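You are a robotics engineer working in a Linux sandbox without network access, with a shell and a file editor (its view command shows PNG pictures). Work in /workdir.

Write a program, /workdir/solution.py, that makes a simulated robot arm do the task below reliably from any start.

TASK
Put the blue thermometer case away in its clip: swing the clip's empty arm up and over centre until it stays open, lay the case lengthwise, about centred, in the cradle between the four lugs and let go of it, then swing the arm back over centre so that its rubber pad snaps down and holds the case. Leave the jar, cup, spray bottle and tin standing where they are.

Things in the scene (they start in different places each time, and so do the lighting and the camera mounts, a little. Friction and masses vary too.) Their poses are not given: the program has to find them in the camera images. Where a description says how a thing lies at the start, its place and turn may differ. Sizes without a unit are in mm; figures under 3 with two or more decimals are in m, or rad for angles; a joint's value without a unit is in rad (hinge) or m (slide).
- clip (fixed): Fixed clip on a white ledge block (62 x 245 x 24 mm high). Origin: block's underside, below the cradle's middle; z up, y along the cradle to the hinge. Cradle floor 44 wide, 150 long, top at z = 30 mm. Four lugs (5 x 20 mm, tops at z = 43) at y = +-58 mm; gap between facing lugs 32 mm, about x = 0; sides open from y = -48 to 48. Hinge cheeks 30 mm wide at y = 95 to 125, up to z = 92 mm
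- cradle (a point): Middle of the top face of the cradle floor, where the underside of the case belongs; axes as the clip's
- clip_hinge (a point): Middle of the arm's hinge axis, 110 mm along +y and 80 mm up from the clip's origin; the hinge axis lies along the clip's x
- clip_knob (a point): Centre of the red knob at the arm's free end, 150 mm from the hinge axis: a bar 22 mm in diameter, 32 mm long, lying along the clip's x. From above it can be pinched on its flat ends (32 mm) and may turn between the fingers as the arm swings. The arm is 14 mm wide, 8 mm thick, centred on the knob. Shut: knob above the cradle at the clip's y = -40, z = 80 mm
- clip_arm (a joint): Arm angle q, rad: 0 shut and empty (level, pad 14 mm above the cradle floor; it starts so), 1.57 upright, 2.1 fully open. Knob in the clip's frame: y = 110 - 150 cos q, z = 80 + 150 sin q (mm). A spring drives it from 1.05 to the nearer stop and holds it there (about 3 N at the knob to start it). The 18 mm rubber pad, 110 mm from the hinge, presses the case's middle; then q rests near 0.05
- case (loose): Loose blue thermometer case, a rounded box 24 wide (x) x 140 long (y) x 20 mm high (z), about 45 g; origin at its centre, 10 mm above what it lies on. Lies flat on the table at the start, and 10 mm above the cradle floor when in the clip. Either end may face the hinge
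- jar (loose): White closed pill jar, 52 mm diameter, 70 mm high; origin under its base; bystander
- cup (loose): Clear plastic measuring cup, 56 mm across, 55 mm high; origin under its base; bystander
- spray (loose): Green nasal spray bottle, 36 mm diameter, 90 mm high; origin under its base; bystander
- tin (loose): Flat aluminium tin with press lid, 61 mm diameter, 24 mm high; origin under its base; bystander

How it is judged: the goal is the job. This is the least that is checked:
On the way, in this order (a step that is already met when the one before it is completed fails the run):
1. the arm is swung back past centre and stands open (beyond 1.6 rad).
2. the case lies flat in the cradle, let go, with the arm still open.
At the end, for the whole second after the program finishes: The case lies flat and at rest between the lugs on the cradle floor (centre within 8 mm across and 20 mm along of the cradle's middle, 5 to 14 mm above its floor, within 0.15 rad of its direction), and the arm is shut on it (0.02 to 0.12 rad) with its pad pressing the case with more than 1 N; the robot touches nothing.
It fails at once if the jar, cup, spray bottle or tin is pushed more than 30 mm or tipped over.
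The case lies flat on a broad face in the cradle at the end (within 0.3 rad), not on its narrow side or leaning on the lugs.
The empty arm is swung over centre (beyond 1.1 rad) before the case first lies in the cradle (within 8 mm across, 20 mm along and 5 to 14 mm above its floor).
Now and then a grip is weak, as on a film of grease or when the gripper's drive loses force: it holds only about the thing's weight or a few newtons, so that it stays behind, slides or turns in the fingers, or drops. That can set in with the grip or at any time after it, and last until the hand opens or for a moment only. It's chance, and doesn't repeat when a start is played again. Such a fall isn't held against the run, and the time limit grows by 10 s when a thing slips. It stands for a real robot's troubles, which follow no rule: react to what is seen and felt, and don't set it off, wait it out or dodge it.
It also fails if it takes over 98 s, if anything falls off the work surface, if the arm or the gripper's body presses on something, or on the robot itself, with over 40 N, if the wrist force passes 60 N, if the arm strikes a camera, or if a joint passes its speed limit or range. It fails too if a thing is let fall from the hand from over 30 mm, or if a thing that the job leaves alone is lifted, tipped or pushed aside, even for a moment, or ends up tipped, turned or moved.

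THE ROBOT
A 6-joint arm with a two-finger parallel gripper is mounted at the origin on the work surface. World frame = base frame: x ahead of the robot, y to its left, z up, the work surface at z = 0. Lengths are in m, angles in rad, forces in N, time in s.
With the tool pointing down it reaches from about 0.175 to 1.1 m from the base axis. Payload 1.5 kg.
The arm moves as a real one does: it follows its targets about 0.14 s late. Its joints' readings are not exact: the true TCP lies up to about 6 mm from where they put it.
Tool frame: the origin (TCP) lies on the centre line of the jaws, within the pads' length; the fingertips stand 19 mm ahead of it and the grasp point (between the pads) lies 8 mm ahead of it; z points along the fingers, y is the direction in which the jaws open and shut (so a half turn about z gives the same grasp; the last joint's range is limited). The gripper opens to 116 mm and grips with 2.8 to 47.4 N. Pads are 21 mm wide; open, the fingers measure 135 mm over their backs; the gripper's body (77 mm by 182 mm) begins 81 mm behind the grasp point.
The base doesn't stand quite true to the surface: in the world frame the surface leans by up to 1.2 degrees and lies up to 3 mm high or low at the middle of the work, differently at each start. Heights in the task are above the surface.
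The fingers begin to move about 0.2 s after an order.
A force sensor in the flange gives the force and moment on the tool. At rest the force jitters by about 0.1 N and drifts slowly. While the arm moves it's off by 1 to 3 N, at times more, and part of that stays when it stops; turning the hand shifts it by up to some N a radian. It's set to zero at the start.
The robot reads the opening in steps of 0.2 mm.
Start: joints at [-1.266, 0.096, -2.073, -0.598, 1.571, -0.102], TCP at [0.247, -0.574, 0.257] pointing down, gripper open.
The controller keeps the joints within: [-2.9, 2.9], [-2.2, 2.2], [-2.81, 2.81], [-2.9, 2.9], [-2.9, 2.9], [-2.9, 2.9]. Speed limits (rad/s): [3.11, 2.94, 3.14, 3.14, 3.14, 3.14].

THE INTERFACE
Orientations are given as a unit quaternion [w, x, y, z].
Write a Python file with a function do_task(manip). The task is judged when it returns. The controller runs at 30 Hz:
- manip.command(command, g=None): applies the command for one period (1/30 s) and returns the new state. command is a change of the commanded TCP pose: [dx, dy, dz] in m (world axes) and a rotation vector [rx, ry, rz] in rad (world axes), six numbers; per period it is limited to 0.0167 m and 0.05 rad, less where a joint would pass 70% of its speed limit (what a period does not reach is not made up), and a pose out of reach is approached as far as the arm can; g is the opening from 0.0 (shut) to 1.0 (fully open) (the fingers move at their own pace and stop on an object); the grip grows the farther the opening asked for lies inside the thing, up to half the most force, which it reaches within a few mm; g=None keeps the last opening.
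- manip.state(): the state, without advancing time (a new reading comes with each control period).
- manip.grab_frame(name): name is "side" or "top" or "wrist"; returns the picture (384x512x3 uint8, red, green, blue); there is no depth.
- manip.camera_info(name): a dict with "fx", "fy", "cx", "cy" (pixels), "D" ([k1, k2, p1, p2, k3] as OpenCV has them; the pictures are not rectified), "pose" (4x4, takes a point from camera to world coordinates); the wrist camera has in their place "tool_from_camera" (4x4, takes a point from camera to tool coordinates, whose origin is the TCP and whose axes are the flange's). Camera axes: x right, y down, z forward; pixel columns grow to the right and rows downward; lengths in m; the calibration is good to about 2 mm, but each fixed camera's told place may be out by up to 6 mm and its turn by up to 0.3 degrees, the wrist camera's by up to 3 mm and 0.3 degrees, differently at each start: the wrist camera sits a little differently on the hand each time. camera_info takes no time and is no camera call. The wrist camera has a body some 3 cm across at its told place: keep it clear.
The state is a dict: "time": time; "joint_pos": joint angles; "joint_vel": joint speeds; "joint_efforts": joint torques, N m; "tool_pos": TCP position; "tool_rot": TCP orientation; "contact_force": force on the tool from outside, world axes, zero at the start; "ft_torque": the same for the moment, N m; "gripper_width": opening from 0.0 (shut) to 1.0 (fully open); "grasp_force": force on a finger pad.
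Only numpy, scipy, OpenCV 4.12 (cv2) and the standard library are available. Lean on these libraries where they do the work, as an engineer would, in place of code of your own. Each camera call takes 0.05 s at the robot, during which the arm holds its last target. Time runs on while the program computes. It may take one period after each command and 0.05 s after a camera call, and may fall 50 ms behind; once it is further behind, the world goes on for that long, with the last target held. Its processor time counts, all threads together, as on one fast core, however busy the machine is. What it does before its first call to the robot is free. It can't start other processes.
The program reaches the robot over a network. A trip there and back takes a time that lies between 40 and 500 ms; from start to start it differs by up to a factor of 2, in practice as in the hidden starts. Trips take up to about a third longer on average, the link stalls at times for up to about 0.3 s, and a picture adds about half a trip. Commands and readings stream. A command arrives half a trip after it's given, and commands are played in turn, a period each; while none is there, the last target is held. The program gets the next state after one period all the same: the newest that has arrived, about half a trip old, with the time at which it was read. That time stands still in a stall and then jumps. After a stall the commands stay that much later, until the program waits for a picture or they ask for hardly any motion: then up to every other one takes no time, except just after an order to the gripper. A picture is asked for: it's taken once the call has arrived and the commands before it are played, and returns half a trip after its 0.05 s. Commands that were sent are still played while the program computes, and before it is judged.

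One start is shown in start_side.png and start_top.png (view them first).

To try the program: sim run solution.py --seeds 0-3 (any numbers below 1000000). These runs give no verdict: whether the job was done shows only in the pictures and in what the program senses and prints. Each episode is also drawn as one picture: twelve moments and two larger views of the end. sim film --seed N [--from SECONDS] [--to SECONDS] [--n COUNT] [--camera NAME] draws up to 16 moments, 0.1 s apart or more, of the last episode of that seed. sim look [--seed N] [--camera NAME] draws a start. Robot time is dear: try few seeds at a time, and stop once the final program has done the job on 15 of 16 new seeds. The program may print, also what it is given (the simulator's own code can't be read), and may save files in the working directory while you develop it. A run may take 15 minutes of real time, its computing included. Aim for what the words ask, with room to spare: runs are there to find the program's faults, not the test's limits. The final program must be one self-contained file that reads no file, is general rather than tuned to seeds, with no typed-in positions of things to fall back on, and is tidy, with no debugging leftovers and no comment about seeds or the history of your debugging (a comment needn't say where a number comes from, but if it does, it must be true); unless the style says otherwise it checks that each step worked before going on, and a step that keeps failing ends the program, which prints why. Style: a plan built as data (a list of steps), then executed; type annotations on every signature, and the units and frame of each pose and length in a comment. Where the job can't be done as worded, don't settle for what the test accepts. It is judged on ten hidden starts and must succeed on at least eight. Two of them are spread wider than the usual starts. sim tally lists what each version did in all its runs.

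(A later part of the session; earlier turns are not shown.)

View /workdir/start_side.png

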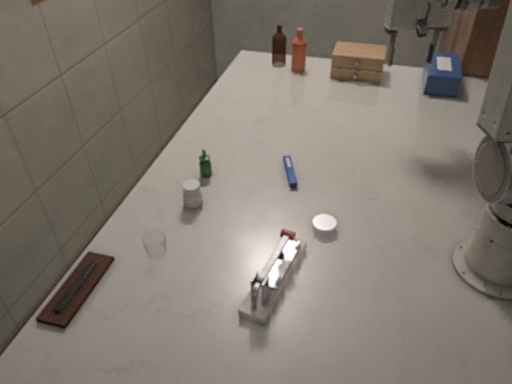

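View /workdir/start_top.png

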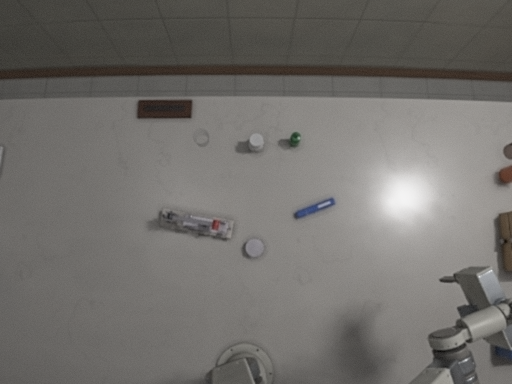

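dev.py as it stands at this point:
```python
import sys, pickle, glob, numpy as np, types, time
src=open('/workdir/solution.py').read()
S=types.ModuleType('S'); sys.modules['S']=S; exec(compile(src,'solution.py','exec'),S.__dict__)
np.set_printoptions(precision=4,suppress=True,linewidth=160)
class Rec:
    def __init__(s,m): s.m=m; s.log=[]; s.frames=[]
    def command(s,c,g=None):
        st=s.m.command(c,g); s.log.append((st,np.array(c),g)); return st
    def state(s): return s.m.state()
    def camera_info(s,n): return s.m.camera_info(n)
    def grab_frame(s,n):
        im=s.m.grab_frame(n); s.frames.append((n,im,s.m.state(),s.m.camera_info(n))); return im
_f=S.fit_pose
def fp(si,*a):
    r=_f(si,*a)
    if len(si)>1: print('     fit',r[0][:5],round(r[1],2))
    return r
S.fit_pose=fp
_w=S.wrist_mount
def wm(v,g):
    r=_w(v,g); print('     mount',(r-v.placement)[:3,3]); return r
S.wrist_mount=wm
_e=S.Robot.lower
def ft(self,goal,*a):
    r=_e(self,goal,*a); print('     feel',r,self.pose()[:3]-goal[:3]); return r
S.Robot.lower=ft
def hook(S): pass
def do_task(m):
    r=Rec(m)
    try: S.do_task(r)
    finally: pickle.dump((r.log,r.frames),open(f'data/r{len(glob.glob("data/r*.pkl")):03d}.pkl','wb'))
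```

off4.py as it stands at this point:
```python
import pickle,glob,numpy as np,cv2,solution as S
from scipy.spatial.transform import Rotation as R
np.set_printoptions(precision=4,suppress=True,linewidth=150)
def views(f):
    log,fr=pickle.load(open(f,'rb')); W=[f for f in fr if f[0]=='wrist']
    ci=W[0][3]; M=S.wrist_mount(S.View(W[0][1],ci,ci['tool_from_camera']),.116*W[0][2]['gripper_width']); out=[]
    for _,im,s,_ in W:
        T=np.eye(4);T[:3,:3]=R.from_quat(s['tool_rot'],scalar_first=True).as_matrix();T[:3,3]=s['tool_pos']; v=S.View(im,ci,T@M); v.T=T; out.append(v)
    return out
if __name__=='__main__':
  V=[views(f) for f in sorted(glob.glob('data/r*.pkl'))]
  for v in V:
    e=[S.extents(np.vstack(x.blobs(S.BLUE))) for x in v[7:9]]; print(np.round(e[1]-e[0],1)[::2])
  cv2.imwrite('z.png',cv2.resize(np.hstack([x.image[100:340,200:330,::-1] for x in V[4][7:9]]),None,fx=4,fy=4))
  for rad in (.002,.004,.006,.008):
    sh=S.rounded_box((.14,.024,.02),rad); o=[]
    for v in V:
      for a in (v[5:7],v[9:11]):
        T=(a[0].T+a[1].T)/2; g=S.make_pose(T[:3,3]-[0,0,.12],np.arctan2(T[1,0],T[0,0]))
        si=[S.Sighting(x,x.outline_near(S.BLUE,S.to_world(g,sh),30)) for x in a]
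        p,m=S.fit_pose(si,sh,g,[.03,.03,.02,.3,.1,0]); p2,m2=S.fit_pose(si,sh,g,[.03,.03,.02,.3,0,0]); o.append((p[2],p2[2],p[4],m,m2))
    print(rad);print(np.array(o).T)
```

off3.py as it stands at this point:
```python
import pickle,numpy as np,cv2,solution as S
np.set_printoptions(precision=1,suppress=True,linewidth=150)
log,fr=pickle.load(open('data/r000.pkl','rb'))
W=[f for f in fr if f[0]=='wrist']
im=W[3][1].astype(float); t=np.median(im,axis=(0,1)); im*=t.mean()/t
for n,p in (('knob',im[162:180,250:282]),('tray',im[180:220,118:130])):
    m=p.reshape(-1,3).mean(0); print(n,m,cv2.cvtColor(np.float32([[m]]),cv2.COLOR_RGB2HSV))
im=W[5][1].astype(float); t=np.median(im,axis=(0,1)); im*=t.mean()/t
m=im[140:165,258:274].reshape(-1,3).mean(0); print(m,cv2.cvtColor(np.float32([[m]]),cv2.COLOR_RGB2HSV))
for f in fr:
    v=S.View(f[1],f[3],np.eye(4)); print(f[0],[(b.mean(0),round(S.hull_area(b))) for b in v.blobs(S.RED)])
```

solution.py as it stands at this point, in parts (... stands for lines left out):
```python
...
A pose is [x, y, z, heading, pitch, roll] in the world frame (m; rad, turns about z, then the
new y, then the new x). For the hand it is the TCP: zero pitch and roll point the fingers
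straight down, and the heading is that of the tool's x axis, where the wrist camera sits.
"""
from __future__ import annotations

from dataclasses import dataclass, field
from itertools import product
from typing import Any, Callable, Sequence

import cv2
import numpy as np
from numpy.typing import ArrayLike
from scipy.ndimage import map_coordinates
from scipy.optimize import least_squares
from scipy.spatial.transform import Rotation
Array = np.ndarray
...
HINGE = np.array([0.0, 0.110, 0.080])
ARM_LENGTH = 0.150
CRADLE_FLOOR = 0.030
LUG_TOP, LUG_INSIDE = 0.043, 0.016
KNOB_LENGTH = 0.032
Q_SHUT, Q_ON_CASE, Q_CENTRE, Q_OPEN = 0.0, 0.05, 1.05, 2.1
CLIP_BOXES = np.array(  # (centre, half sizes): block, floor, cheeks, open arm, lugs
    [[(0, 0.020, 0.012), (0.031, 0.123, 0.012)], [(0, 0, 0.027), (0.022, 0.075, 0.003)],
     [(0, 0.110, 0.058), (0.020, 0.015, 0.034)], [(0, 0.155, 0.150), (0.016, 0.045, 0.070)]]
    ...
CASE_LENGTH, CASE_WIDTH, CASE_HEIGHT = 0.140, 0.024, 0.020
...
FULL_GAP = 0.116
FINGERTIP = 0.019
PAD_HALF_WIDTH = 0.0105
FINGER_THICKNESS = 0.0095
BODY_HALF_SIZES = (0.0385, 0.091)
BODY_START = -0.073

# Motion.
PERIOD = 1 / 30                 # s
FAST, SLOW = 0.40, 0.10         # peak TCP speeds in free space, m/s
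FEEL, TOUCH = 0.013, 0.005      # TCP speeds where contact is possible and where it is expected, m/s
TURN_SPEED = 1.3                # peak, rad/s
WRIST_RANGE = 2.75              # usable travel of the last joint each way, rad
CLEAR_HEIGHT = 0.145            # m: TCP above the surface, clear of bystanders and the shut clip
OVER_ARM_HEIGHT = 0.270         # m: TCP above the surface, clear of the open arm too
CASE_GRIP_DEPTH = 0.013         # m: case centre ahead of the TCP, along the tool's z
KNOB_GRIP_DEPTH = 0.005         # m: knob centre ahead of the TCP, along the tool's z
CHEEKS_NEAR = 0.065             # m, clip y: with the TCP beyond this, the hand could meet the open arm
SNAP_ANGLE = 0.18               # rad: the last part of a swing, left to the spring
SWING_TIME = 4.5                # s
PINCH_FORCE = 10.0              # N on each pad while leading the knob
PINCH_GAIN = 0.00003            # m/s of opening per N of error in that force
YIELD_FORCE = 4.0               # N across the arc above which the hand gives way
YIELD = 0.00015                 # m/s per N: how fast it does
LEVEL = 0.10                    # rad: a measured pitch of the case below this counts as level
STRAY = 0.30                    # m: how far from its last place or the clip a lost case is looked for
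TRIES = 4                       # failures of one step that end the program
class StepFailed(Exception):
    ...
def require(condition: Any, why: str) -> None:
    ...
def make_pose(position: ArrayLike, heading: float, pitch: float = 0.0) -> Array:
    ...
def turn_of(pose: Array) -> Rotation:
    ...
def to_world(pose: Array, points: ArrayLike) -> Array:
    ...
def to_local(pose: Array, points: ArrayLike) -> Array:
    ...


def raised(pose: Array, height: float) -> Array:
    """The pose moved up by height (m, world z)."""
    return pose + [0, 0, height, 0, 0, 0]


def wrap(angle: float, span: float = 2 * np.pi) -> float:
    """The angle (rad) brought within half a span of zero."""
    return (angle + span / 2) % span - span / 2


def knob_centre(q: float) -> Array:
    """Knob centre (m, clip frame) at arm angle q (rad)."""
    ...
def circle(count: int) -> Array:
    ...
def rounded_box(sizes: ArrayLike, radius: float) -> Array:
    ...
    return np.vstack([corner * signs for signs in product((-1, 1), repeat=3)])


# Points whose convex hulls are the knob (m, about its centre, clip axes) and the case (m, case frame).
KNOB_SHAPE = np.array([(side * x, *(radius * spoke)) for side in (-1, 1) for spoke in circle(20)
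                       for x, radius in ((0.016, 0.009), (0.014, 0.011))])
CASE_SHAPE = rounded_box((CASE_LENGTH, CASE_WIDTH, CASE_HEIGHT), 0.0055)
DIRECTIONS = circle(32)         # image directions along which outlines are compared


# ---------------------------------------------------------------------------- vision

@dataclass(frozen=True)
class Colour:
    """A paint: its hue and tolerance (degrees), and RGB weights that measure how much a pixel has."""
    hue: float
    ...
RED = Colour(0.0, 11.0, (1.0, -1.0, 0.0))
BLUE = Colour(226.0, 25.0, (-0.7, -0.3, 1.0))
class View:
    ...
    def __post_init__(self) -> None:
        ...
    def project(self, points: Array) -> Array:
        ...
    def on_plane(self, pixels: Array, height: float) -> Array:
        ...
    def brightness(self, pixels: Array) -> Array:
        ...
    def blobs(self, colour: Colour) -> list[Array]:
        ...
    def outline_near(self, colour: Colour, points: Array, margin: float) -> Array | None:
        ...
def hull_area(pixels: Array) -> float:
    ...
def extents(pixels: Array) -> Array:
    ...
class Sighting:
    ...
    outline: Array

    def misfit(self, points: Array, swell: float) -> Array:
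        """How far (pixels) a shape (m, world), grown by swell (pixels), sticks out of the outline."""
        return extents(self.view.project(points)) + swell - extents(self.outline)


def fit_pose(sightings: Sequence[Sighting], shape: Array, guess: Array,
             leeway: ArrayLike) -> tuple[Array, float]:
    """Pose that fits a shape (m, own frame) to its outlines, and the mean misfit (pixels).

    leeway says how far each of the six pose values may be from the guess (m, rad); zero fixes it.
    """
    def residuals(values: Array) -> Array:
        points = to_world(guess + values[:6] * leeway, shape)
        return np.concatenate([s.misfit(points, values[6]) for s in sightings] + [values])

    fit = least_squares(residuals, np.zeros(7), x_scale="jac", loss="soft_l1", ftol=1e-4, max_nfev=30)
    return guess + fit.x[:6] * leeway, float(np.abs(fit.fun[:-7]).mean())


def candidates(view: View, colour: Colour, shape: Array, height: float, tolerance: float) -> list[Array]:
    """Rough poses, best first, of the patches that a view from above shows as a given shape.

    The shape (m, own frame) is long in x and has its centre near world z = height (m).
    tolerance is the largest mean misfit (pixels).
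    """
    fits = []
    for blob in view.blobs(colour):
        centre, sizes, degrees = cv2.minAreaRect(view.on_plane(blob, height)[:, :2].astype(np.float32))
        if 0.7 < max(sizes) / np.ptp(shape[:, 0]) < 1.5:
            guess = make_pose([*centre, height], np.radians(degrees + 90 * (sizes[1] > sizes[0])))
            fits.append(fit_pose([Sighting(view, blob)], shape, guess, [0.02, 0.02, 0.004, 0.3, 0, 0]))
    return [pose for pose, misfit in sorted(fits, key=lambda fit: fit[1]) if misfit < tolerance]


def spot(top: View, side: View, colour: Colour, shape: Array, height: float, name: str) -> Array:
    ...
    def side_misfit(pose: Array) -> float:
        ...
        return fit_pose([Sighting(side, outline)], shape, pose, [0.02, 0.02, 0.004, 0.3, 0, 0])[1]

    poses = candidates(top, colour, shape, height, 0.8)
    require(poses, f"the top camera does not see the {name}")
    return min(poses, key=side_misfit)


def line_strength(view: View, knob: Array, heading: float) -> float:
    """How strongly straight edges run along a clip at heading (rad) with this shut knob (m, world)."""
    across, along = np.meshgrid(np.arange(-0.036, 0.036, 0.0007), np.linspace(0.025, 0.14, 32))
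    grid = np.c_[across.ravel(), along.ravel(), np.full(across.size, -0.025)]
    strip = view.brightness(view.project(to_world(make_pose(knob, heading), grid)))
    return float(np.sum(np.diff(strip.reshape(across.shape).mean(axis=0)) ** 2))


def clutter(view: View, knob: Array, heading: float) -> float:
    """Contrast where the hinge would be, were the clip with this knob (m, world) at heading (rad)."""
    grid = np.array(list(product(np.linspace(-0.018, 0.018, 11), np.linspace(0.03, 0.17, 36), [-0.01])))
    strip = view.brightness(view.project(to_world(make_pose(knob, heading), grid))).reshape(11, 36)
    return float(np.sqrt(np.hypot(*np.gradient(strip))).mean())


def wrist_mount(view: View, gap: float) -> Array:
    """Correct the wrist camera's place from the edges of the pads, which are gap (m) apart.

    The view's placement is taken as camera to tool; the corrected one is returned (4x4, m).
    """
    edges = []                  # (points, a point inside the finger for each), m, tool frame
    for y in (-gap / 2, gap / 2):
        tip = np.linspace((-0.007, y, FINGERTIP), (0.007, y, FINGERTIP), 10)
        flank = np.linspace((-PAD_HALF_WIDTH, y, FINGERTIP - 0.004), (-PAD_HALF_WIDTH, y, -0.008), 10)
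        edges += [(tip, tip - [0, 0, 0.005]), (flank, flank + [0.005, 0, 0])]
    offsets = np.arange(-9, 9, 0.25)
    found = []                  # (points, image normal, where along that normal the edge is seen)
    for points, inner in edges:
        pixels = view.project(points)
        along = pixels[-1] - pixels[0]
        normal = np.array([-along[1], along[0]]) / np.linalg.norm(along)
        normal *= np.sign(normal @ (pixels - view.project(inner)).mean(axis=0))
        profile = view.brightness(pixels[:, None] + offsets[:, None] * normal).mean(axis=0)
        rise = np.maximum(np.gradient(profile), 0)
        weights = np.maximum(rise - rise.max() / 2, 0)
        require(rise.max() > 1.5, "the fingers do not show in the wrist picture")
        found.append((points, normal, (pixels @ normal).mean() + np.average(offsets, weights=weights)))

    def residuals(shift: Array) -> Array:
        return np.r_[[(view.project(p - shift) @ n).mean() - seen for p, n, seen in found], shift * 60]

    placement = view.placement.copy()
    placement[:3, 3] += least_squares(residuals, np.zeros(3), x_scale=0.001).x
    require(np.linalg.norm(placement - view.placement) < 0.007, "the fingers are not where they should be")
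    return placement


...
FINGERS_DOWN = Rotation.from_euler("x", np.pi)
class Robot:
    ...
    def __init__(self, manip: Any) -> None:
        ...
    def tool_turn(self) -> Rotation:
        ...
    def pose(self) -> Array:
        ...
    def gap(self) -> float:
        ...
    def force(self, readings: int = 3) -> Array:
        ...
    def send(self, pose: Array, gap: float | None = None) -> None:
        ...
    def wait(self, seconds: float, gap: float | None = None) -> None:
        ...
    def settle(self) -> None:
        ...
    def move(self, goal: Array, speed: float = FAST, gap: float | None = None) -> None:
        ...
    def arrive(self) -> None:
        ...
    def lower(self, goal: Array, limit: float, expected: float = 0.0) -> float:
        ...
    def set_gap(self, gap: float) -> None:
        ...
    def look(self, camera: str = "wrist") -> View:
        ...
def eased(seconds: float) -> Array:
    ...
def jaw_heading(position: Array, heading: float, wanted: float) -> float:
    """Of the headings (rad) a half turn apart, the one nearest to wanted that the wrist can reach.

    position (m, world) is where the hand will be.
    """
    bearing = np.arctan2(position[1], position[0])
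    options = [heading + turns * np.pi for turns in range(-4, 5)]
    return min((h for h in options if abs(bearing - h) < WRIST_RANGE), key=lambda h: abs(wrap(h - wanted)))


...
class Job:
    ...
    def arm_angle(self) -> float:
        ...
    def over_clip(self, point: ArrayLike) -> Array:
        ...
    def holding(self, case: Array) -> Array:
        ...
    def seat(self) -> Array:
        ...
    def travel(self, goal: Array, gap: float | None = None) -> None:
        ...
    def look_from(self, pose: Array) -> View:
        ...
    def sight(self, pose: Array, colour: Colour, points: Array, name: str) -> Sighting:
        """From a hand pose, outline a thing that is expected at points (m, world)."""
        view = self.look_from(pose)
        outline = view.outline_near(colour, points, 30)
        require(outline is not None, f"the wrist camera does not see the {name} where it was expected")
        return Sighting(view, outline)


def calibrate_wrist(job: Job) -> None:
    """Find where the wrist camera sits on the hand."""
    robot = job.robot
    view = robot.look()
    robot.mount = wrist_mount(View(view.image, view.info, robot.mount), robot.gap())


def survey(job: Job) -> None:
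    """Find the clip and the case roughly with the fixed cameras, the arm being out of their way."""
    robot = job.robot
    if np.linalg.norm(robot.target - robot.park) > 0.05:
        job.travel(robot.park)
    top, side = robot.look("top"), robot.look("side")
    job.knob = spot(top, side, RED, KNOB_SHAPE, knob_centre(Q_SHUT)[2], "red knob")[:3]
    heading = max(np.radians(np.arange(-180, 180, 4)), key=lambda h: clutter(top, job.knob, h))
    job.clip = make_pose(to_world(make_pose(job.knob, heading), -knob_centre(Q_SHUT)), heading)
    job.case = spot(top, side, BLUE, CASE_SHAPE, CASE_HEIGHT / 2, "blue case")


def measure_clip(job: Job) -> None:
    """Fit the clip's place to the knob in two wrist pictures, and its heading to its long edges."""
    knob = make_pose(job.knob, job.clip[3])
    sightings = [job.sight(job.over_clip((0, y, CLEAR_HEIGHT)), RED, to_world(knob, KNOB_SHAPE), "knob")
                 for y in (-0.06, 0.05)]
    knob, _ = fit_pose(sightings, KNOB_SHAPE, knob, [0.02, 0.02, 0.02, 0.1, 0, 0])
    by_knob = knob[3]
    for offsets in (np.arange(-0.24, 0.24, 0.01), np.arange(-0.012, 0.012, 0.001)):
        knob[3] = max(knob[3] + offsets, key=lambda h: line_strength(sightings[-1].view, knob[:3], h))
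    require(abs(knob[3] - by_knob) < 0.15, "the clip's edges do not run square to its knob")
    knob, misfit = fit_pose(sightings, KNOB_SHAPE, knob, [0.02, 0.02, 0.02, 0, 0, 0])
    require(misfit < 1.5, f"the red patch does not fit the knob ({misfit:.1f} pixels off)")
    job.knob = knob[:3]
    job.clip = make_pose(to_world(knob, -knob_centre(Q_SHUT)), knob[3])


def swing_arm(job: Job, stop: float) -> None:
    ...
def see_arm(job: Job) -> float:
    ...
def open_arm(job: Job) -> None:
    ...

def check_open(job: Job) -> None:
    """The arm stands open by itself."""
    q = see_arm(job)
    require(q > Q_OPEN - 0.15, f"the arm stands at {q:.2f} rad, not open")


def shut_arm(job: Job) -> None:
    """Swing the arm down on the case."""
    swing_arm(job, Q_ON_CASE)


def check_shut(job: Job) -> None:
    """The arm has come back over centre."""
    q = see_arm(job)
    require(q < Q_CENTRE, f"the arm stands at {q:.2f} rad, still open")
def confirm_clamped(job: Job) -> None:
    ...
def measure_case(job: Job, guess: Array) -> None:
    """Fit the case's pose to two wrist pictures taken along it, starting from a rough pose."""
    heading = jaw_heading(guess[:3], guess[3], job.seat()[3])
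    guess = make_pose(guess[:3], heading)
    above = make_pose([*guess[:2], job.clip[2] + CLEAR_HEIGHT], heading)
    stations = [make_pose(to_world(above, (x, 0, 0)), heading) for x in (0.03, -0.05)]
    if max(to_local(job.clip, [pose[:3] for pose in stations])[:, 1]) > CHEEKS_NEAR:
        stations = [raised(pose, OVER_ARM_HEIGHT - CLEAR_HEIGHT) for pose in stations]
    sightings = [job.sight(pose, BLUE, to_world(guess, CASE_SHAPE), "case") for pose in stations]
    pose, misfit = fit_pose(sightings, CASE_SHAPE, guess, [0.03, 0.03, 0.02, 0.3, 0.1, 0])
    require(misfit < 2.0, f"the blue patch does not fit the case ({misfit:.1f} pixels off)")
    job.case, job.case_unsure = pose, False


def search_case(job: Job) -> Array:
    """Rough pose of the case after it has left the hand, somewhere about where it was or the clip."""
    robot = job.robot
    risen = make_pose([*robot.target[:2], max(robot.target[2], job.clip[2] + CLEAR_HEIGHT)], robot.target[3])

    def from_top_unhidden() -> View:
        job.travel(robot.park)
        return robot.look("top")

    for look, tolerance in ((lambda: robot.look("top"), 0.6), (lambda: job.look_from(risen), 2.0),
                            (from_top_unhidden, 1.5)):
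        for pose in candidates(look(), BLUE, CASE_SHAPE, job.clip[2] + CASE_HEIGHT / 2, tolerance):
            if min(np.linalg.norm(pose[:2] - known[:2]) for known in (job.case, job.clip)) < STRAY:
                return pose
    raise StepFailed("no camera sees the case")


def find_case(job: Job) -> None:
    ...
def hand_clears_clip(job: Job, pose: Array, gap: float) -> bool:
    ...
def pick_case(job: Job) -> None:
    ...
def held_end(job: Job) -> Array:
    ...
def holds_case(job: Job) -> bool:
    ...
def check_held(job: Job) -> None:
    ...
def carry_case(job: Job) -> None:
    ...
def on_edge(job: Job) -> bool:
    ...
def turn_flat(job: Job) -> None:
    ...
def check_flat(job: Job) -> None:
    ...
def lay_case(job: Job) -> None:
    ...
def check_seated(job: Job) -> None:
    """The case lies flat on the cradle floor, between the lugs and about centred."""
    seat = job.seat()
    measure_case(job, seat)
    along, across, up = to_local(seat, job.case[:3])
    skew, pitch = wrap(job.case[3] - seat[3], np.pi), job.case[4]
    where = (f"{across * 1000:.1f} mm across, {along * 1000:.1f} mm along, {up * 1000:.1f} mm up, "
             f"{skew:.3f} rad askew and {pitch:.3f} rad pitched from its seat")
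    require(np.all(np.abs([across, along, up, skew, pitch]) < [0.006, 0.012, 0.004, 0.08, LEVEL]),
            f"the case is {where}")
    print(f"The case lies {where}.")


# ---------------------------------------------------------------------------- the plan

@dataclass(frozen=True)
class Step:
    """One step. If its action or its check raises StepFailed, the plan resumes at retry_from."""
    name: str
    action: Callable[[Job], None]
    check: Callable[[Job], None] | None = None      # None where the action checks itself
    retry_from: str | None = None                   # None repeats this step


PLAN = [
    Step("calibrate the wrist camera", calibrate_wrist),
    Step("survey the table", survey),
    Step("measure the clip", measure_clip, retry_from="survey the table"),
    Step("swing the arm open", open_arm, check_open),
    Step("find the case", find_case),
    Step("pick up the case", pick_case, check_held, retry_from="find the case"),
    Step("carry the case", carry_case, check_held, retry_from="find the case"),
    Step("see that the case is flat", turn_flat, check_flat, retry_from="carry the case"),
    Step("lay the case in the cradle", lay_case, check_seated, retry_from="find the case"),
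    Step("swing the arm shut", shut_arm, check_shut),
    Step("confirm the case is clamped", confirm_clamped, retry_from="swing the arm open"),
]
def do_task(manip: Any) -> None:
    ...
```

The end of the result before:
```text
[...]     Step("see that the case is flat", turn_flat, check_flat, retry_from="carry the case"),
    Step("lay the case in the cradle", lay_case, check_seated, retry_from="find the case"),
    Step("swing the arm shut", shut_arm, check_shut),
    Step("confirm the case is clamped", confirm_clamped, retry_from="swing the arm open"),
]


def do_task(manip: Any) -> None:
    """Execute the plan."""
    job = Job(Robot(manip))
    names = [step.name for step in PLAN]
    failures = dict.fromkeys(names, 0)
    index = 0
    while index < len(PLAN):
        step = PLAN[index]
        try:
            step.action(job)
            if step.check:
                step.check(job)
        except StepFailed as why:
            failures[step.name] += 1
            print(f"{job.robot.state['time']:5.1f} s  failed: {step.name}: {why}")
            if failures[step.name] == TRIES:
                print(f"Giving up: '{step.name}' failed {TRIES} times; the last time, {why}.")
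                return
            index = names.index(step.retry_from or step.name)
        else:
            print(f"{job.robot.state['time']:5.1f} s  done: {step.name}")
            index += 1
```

```bash
cd /workdir; python3 - <<'E'
s=open('solution.py').read()
def rep(a,b,n=1):
    global s
    assert s.count(a)==n,(a,s.count(a)); s=s.replace(a,b)
def block(a,b,new):
    global s
    i=s.index(a); j=s.index(b,i); s=s[:i]+new+s[j:]
block("def candidates(","def line_strength",'''def candidates(view: View, colour: Colour, shape: Array, height: float, tolerance: float) -> list[Fit]:
    """Rough fits, best first, to the patches that a view from above shows as a given shape.

    The shape (m, own frame) is long in x and has its centre near world z = height (m).
    tolerance is the largest misfit (pixels).
    """
    fits = []
    for blob in view.blobs(colour):
        centre, sizes, degrees = cv2.minAreaRect(view.on_plane(blob, height)[:, :2].astype(np.float32))
        if 0.7 < max(sizes) / np.ptp(shape[:, 0]) < 1.5:
            guess = make_pose([*centre, height], np.radians(degrees + 90 * (sizes[1] > sizes[0])))
            fits.append(fit_pose([Sighting(view, blob)], shape, guess, ROUGH_LEEWAY))
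    return sorted((fit for fit in fits if fit.misfit < tolerance), key=attrgetter("misfit"))


def spot(top: View, side: View, colour: Colour, shape: Array, height: float, name: str) -> Array:
    """Rough pose of a thing (see candidates) from the top view; the side view helps against look-alikes."""
    def total_misfit(fit: Fit) -> float:
        outline = side.outline_near(colour, to_world(fit.pose, shape), 20)
        if outline is None:
            return fit.misfit + 1.0
        return fit.misfit + min(fit_pose([Sighting(side, outline)], shape, fit.pose, ROUGH_LEEWAY).misfit, 1.0)

    fits = candidates(top, colour, shape, height, 1.5)
    require(fits, f"the top camera does not see the {name}")
    return min(fits, key=total_misfit).pose


''')
block("def fit_pose(","    def residuals(values",'''class Fit(NamedTuple):
    """A fitted pose and how far (pixels, mean) its outlines lie from those seen."""
    pose: Array
    misfit: float


def fit_pose(sightings: Sequence[Sighting], shape: Array, guess: Array, leeway: ArrayLike) -> Fit:
    """Fit the pose of a shape (m, own frame) to its outlines.

    leeway says how far each of the six pose values may be from the guess (m, rad); zero fixes it.
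    """
''')
rep("return guess + fit.x[:6] * leeway, float(np.abs(fit.fun[:-7]).mean())","return Fit(guess + fit.x[:6] * leeway, float(np.abs(fit.fun[:-7]).mean()))")
rep("from typing import Any, Callable, Sequence","from operator import attrgetter\nfrom typing import Any, Callable, NamedTuple, Sequence")
rep("from itertools import product","from functools import partial\nfrom itertools import product")
rep("key=lambda h: clutter(top, job.knob, h)","key=partial(clutter, top, job.knob)")
rep("key=lambda h: line_strength(sightings[-1].view, knob[:3], h)","key=partial(line_strength, sightings[-1].view, knob[:3])")
rep("outlines are compared\n","outlines are compared\nROUGH_LEEWAY = (0.02, 0.02, 0.004, 0.3, 0, 0)    # m, rad: see fit_pose\n")
rep("WRIST_RANGE = 2.75 ","WRIST_RANGE = 2.6  ")
rep('''    options = [heading + turns * np.pi for turns in range(-4, 5)]
    return min((h for h in options if abs(bearing - h) < WRIST_RANGE), key=lambda h: abs(wrap(h - wanted)))''',
'''    options = heading + np.pi * np.arange(-4, 5)
    options = options[np.abs(options - bearing) < WRIST_RANGE]
    return float(options[np.argmin(np.abs(wrap(options - wanted)))])''')
rep("def wrap(angle: float, span: float = 2 * np.pi) -> float:\n    \"\"\"The angle (rad) brought","def wrap(angle: float | Array, span: float = 2 * np.pi) -> float | Array:\n    \"\"\"The angle (in the span's unit) brought")
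block("def calibrate_wrist","def survey(","")
rep("def measure_clip(",'''def calibrate_wrist(job: Job) -> None:
    """Find where the wrist camera sits on the hand, from two pictures with different backgrounds."""
    robot = job.robot
    way = job.clip[:2] - robot.target[:2]
    step = np.r_[0.06 * way / np.linalg.norm(way), np.zeros(4)]     # m, world: level, towards the clip
    views = [robot.look(), job.look_from(robot.target + step)]
    first, second = (wrist_mount(view.image, view.info, robot.gap()) for view in views)
    require(np.linalg.norm(first - second) < 0.001, "two pictures of the fingers disagree")
    robot.mount = (first + second) / 2


def measure_clip(''')
block("def wrist_mount(","    edges = []",'''def wrist_mount(image: Array, info: dict[str, Any], gap: float) -> Array:
    """Camera-to-tool transform (4x4, m), its place corrected by the edges of the pads, gap (m) apart."""
    view = View(image, info, info["tool_from_camera"])      # here the tool frame stands for the world
''')
rep('''    require(np.linalg.norm(placement - view.placement) < 0.007, "the fingers are not where they should be")\n''','''    require(np.linalg.norm(placement - view.placement) < 0.008, "the fingers are not where they should be")\n''')
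rep('''    Step("calibrate the wrist camera", calibrate_wrist),
    Step("survey the table", survey),
''','''    Step("survey the table", survey),
    Step("calibrate the wrist camera", calibrate_wrist),
''')
rep('''    pose, misfit = fit_pose(sightings, CASE_SHAPE, guess, [0.03, 0.03, 0.02, 0.3, 0.1, 0])
''','''    fits = [fit_pose(sightings, CASE_SHAPE, np.r_[guess[:5], roll], [0.03, 0.03, 0.02, 0.3, 0.1, 0])
            for roll in (0.0, np.pi / 2)]
    pose, misfit = min(fits, key=attrgetter("misfit"))
''')
rep('"""Fit the case\'s pose to two wrist pictures taken along it, starting from a rough pose."""','"""Fit the case\'s pose, flat or on edge, to two wrist pictures taken along a rough pose."""')
rep('''    along, across, up = to_local(seat, job.case[:3])
''','''    require(job.case[5] == 0, "the case lies on its narrow side")
    along, across, up = to_local(seat, job.case[:3])
''')
block("    risen = make_pose(","    raise StepFailed(\"no camera",'''
    def views() -> Iterator[tuple[View, float]]:
        """Views, quickest to get first, each with the misfit (pixels) to accept in it."""
        yield robot.look("top"), 0.6
        x, y, z, heading = robot.target[:4]
        yield job.look_from(make_pose([x, y, max(z, job.clip[2] + CLEAR_HEIGHT)], heading)), 2.0
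        job.travel(robot.park)
        yield robot.look("top"), 1.5

    for view, tolerance in views():
        for pose, _ in candidates(view, BLUE, CASE_SHAPE, job.clip[2] + CASE_HEIGHT / 2, tolerance):
            if min(np.linalg.norm(pose[:2] - known[:2]) for known in (job.case, job.clip)) < STRAY:
                return pose
''')
rep("Callable, NamedTuple","Callable, Iterator, NamedTuple")
rep("def shut_arm(job: Job) -> None:\n    \"\"\"Swing the arm down on the case.\"\"\"\n    swing_arm(job, Q_ON_CASE)\n","def shut_arm(job: Job) -> None:\n    \"\"\"Swing the arm back down on the case.\"\"\"\n    swing_arm(job, Q_ON_CASE)\n")
open('solution.py','w').write(s)
d=open('dev.py').read()
d=d.replace("def wm(v,g):\n    r=_w(v,g); print('     mount',(r-v.placement)[:3,3])","def wm(im,i,g):\n    r=_w(im,i,g); print('     mount',(r-i['tool_from_camera'])[:3,3])")
open('dev.py','w').write(d)
E
sed -i "s/S.wrist_mount(S.View(W\[0\]\[1\],ci,ci\['tool_from_camera'\]),/S.wrist_mount(W[0][1],ci,/" off4.py
cat > off5.py <<'E'
from off4 import *
for f in sorted(glob.glob('data/r*.pkl')):
    V=views(f); o=[]
    for a,b in zip(V,V[1:]):
        d=a.T[:3,:3].T@(a.T[:3,3]-b.T[:3,3])
        if abs(abs(d[0])-.082)<.006 and abs(d[1])+abs(d[2])<.006:
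            T=(a.T+b.T)/2; g=S.make_pose(T[:3,3]+T[:3,0]*.01,np.arctan2(T[1,0],T[0,0])); g[2]=.025
            si=[S.Sighting(x,x.outline_near(S.BLUE,S.to_world(g,S.CASE_SHAPE),30)) for x in (a,b)]
            if any(s.outline is None for s in si): continue
            o.append([round(S.fit_pose(si,S.CASE_SHAPE,np.r_[g[:5],r],[.03,.03,.02,.3,.1,0]).misfit,2) for r in(0,np.pi/2)])
    print(f,o)
V=views('data/r000.pkl'); clip=S.make_pose([.6091,.0185,.0823],-.2837); clip[:3]=S.to_world(clip,-S.knob_centre(0))
print(S.to_local(clip,V[2].on_plane(np.array([[265,41.]]),.0263)),S.to_local(clip,V[4].on_plane(np.array([[243,177.]]),.0263)))
E
python3 off5.py
for s in $(seq 100 139); do sim look --seed $s --camera top; done | tail -1
cat > off6.py <<'E'
import pickle,glob,cv2,numpy as np,solution as S,re
np.set_printoptions(precision=3,suppress=True)
I=pickle.load(open('data/p0_5600.pkl','rb'))['info']['top']
fs=sorted(glob.glob('pics/look_*.png'),key=lambda f:int(re.findall(r'\d+',f)[0]))[-40:]; T=[]
for f in fs:
    im=cv2.imread(f); v=S.View(im[...,::-1].copy(),I,I['pose'])
    k=S.candidates(v,S.RED,S.KNOB_SHAPE,.08,1.5); c=S.candidates(v,S.BLUE,S.CASE_SHAPE,.01,1.5)
    H=np.radians(np.arange(-180,180,4)); sc=np.array([S.clutter(v,k[0].pose[:3],h) for h in H]); h=H[sc.argmax()]
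    print(f[10:],[(x.pose[:2],round(x.misfit,2)) for x in k+c],round(np.degrees(h)),round(sc.max()/sc[abs(S.wrap(H-h))>.5].max(),2))
    T.append(im[80:290,130:400])
cv2.imwrite('m.png',np.vstack([np.hstack(T[i:i+8]) for i in range(0,40,8)]))
E
python3 off6.py | sed 's/array//g'
```

View /workdir/m.png

```text
data/r000.pkl [[0.15, 0.38], [0.24, 0.48], [1.4, 1.54]]
data/r001.pkl [[0.23, 0.47], [0.26, 0.44]]
data/r002.pkl [[0.39, 0.47], [0.24, 0.39]]
data/r003.pkl [[0.4, 0.54], [0.2, 0.42]]
data/r004.pkl [[0.17, 0.29], [0.26, 0.41]]
data/r005.pkl [[0.25, 0.27], [0.33, 0.38]]
data/r006.pkl [[0.16, 0.31], [0.21, 0.4]]
data/r007.pkl [[0.28, 0.43], [0.21, 0.42]]
data/r008.pkl [[0.32, 0.48], [0.2, 0.39], [0.26, 0.41]]
data/r009.pkl [[0.37, 0.53]]
data/r010.pkl [[0.31, 0.44], [0.18, 0.33], [0.25, 0.36]]
data/r011.pkl [[0.16, 0.33], [0.15, 0.34], [0.2, 0.35], [0.25, 0.45]]
data/r012.pkl [[0.36, 0.49], [0.47, 0.2], [0.47, 0.2], [0.45, 0.21]]
data/r013.pkl [[0.25, 0.37], [0.2, 0.37], [0.18, 0.36]]
data/r014.pkl [[0.49, 0.23], [0.2, 0.39]]
data/r015.pkl [[0.33, 0.48], [0.29, 0.42], [0.21, 0.36]]
[[ 0.0009 -0.0882  0.024 ]] [[0.0253 0.1553 0.024 ]]
picture: /workdir/pics/look_61.png
22.png [(([ 0.614, -0.09 ]), 0.18), (([ 0.607, -0.328]), 0.2)] -20 1.24
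23.png [(([ 0.677, -0.034]), 0.15), (([ 0.427, -0.177]), 0.19), (([ 0.055, -0.875]), 1.35)] 0 1.41
24.png [(([0.545, 0.073]), 0.21), (([ 0.546, -0.123]), 0.18)] -8 1.12
25.png [(([0.55 , 0.007]), 0.2), (([ 0.609, -0.321]), 0.19)] 16 1.44
26.png [(([0.629, 0.007]), 0.18), (([ 0.556, -0.263]), 0.19)] -20 1.16
27.png [(([0.607, 0.086]), 0.2), (([ 0.556, -0.249]), 0.19)] 4 1.38
28.png [(([0.526, 0.06 ]), 0.2), (([ 0.68 , -0.177]), 0.14)] 0 1.38
29.png [(([ 0.478, -0.043]), 0.23), (([ 0.428, -0.298]), 0.2)] 8 1.36
30.png [(([ 0.515, -0.072]), 0.22), (([ 0.576, -0.346]), 0.17)] -4 1.24
31.png [(([0.478, 0.04 ]), 0.22), (([ 0.437, -0.277]), 0.18)] -16 1.23
32.png [(([ 0.538, -0.016]), 0.19), (([ 0.386, -0.319]), 0.2)] 0 1.23
33.png [(([ 0.428, -0.059]), 0.24), (([ 0.47, -0.37]), 0.22)] 4 1.35
34.png [(([0.412, 0.098]), 0.24), (([ 0.51, -0.25]), 0.2)] -20 1.16
35.png [(([ 0.564, -0.082]), 0.19), (([ 0.576, -0.3  ]), 0.18)] 4 1.31
36.png [(([ 0.688, -0.138]), 0.15), (([ 0.571, -0.256]), 0.21)] 28 1.27
37.png [(([ 0.622, -0.008]), 0.2), (([ 0.381, -0.266]), 0.2)] 28 1.39
38.png [(([0.628, 0.092]), 0.18), (([ 0.551, -0.193]), 0.18)] 16 1.34
39.png [(([0.491, 0.066]), 0.23), (([ 0.382, -0.221]), 0.17)] -4 1.33
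40.png [(([0.608, 0.059]), 0.2), (([ 0.463, -0.219]), 0.17), (([ 0.038, -0.877]), 1.39)] -16 1.31
41.png [(([0.458, 0.135]), 0.22), (([ 0.469, -0.252]), 0.18)] -16 1.36
42.png [(([ 0.582, -0.115]), 0.2), (([ 0.445, -0.154]), 0.2)] 4 1.07
43.png [(([ 0.64 , -0.114]), 0.17), (([ 0.483, -0.247]), 0.18)] 4 1.31
44.png [(([ 0.567, -0.064]), 0.19), (([ 0.582, -0.275]), 0.18)] 0 1.44
45.png [(([0.618, 0.037]), 0.19), (([ 0.537, -0.17 ]), 0.18)] -8 1.56
46.png [(([0.667, 0.107]), 0.17), (([ 0.652, -0.157]), 0.18)] 8 1.18
47.png [(([0.652, 0.001]), 0.2), (([ 0.524, -0.172]), 0.15)] -16 1.51
48.png [(([0.581, 0.179]), 0.17), (([ 0.55 , -0.313]), 0.19)] 44 1.22
49.png [(([ 0.594, -0.106]), 0.2), (([ 0.386, -0.246]), 0.19)] 20 1.22
50.png [(([0.65 , 0.106]), 0.17), (([ 0.55 , -0.164]), 0.2)] -4 1.13
51.png [(([ 0.437, -0.048]), 0.25), (([ 0.51 , -0.269]), 0.17)] 12 1.28
52.png [(([ 0.523, -0.014]), 0.2), (([ 0.627, -0.334]), 0.13)] -4 1.33
53.png [(([0.444, 0.112]), 0.23), (([ 0.492, -0.158]), 0.18)] -16 1.02
54.png [(([ 0.436, -0.   ]), 0.22), (([ 0.553, -0.274]), 0.18)] 16 1.48
55.png [(([0.655, 0.045]), 0.17), (([ 0.585, -0.166]), 0.18)] 4 1.21
56.png [(([0.566, 0.087]), 0.2), (([ 0.564, -0.294]), 0.22)] 16 1.45
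57.png [(([ 0.49 , -0.007]), 0.2), (([ 0.483, -0.21 ]), 0.18)] 20 1.22
58.png [(([ 0.498, -0.023]), 0.2), (([ 0.588, -0.21 ]), 0.16)] -8 1.5
59.png [(([ 0.631, -0.121]), 0.19), (([ 0.487, -0.256]), 0.21)] 8 1.3
60.png [(([ 0.669, -0.035]), 0.18), (([ 0.523, -0.303]), 0.19)] 16 1.14
61.png [(([0.401, 0.112]), 0.21), (([ 0.605, -0.321]), 0.23)] -16 1.37
```

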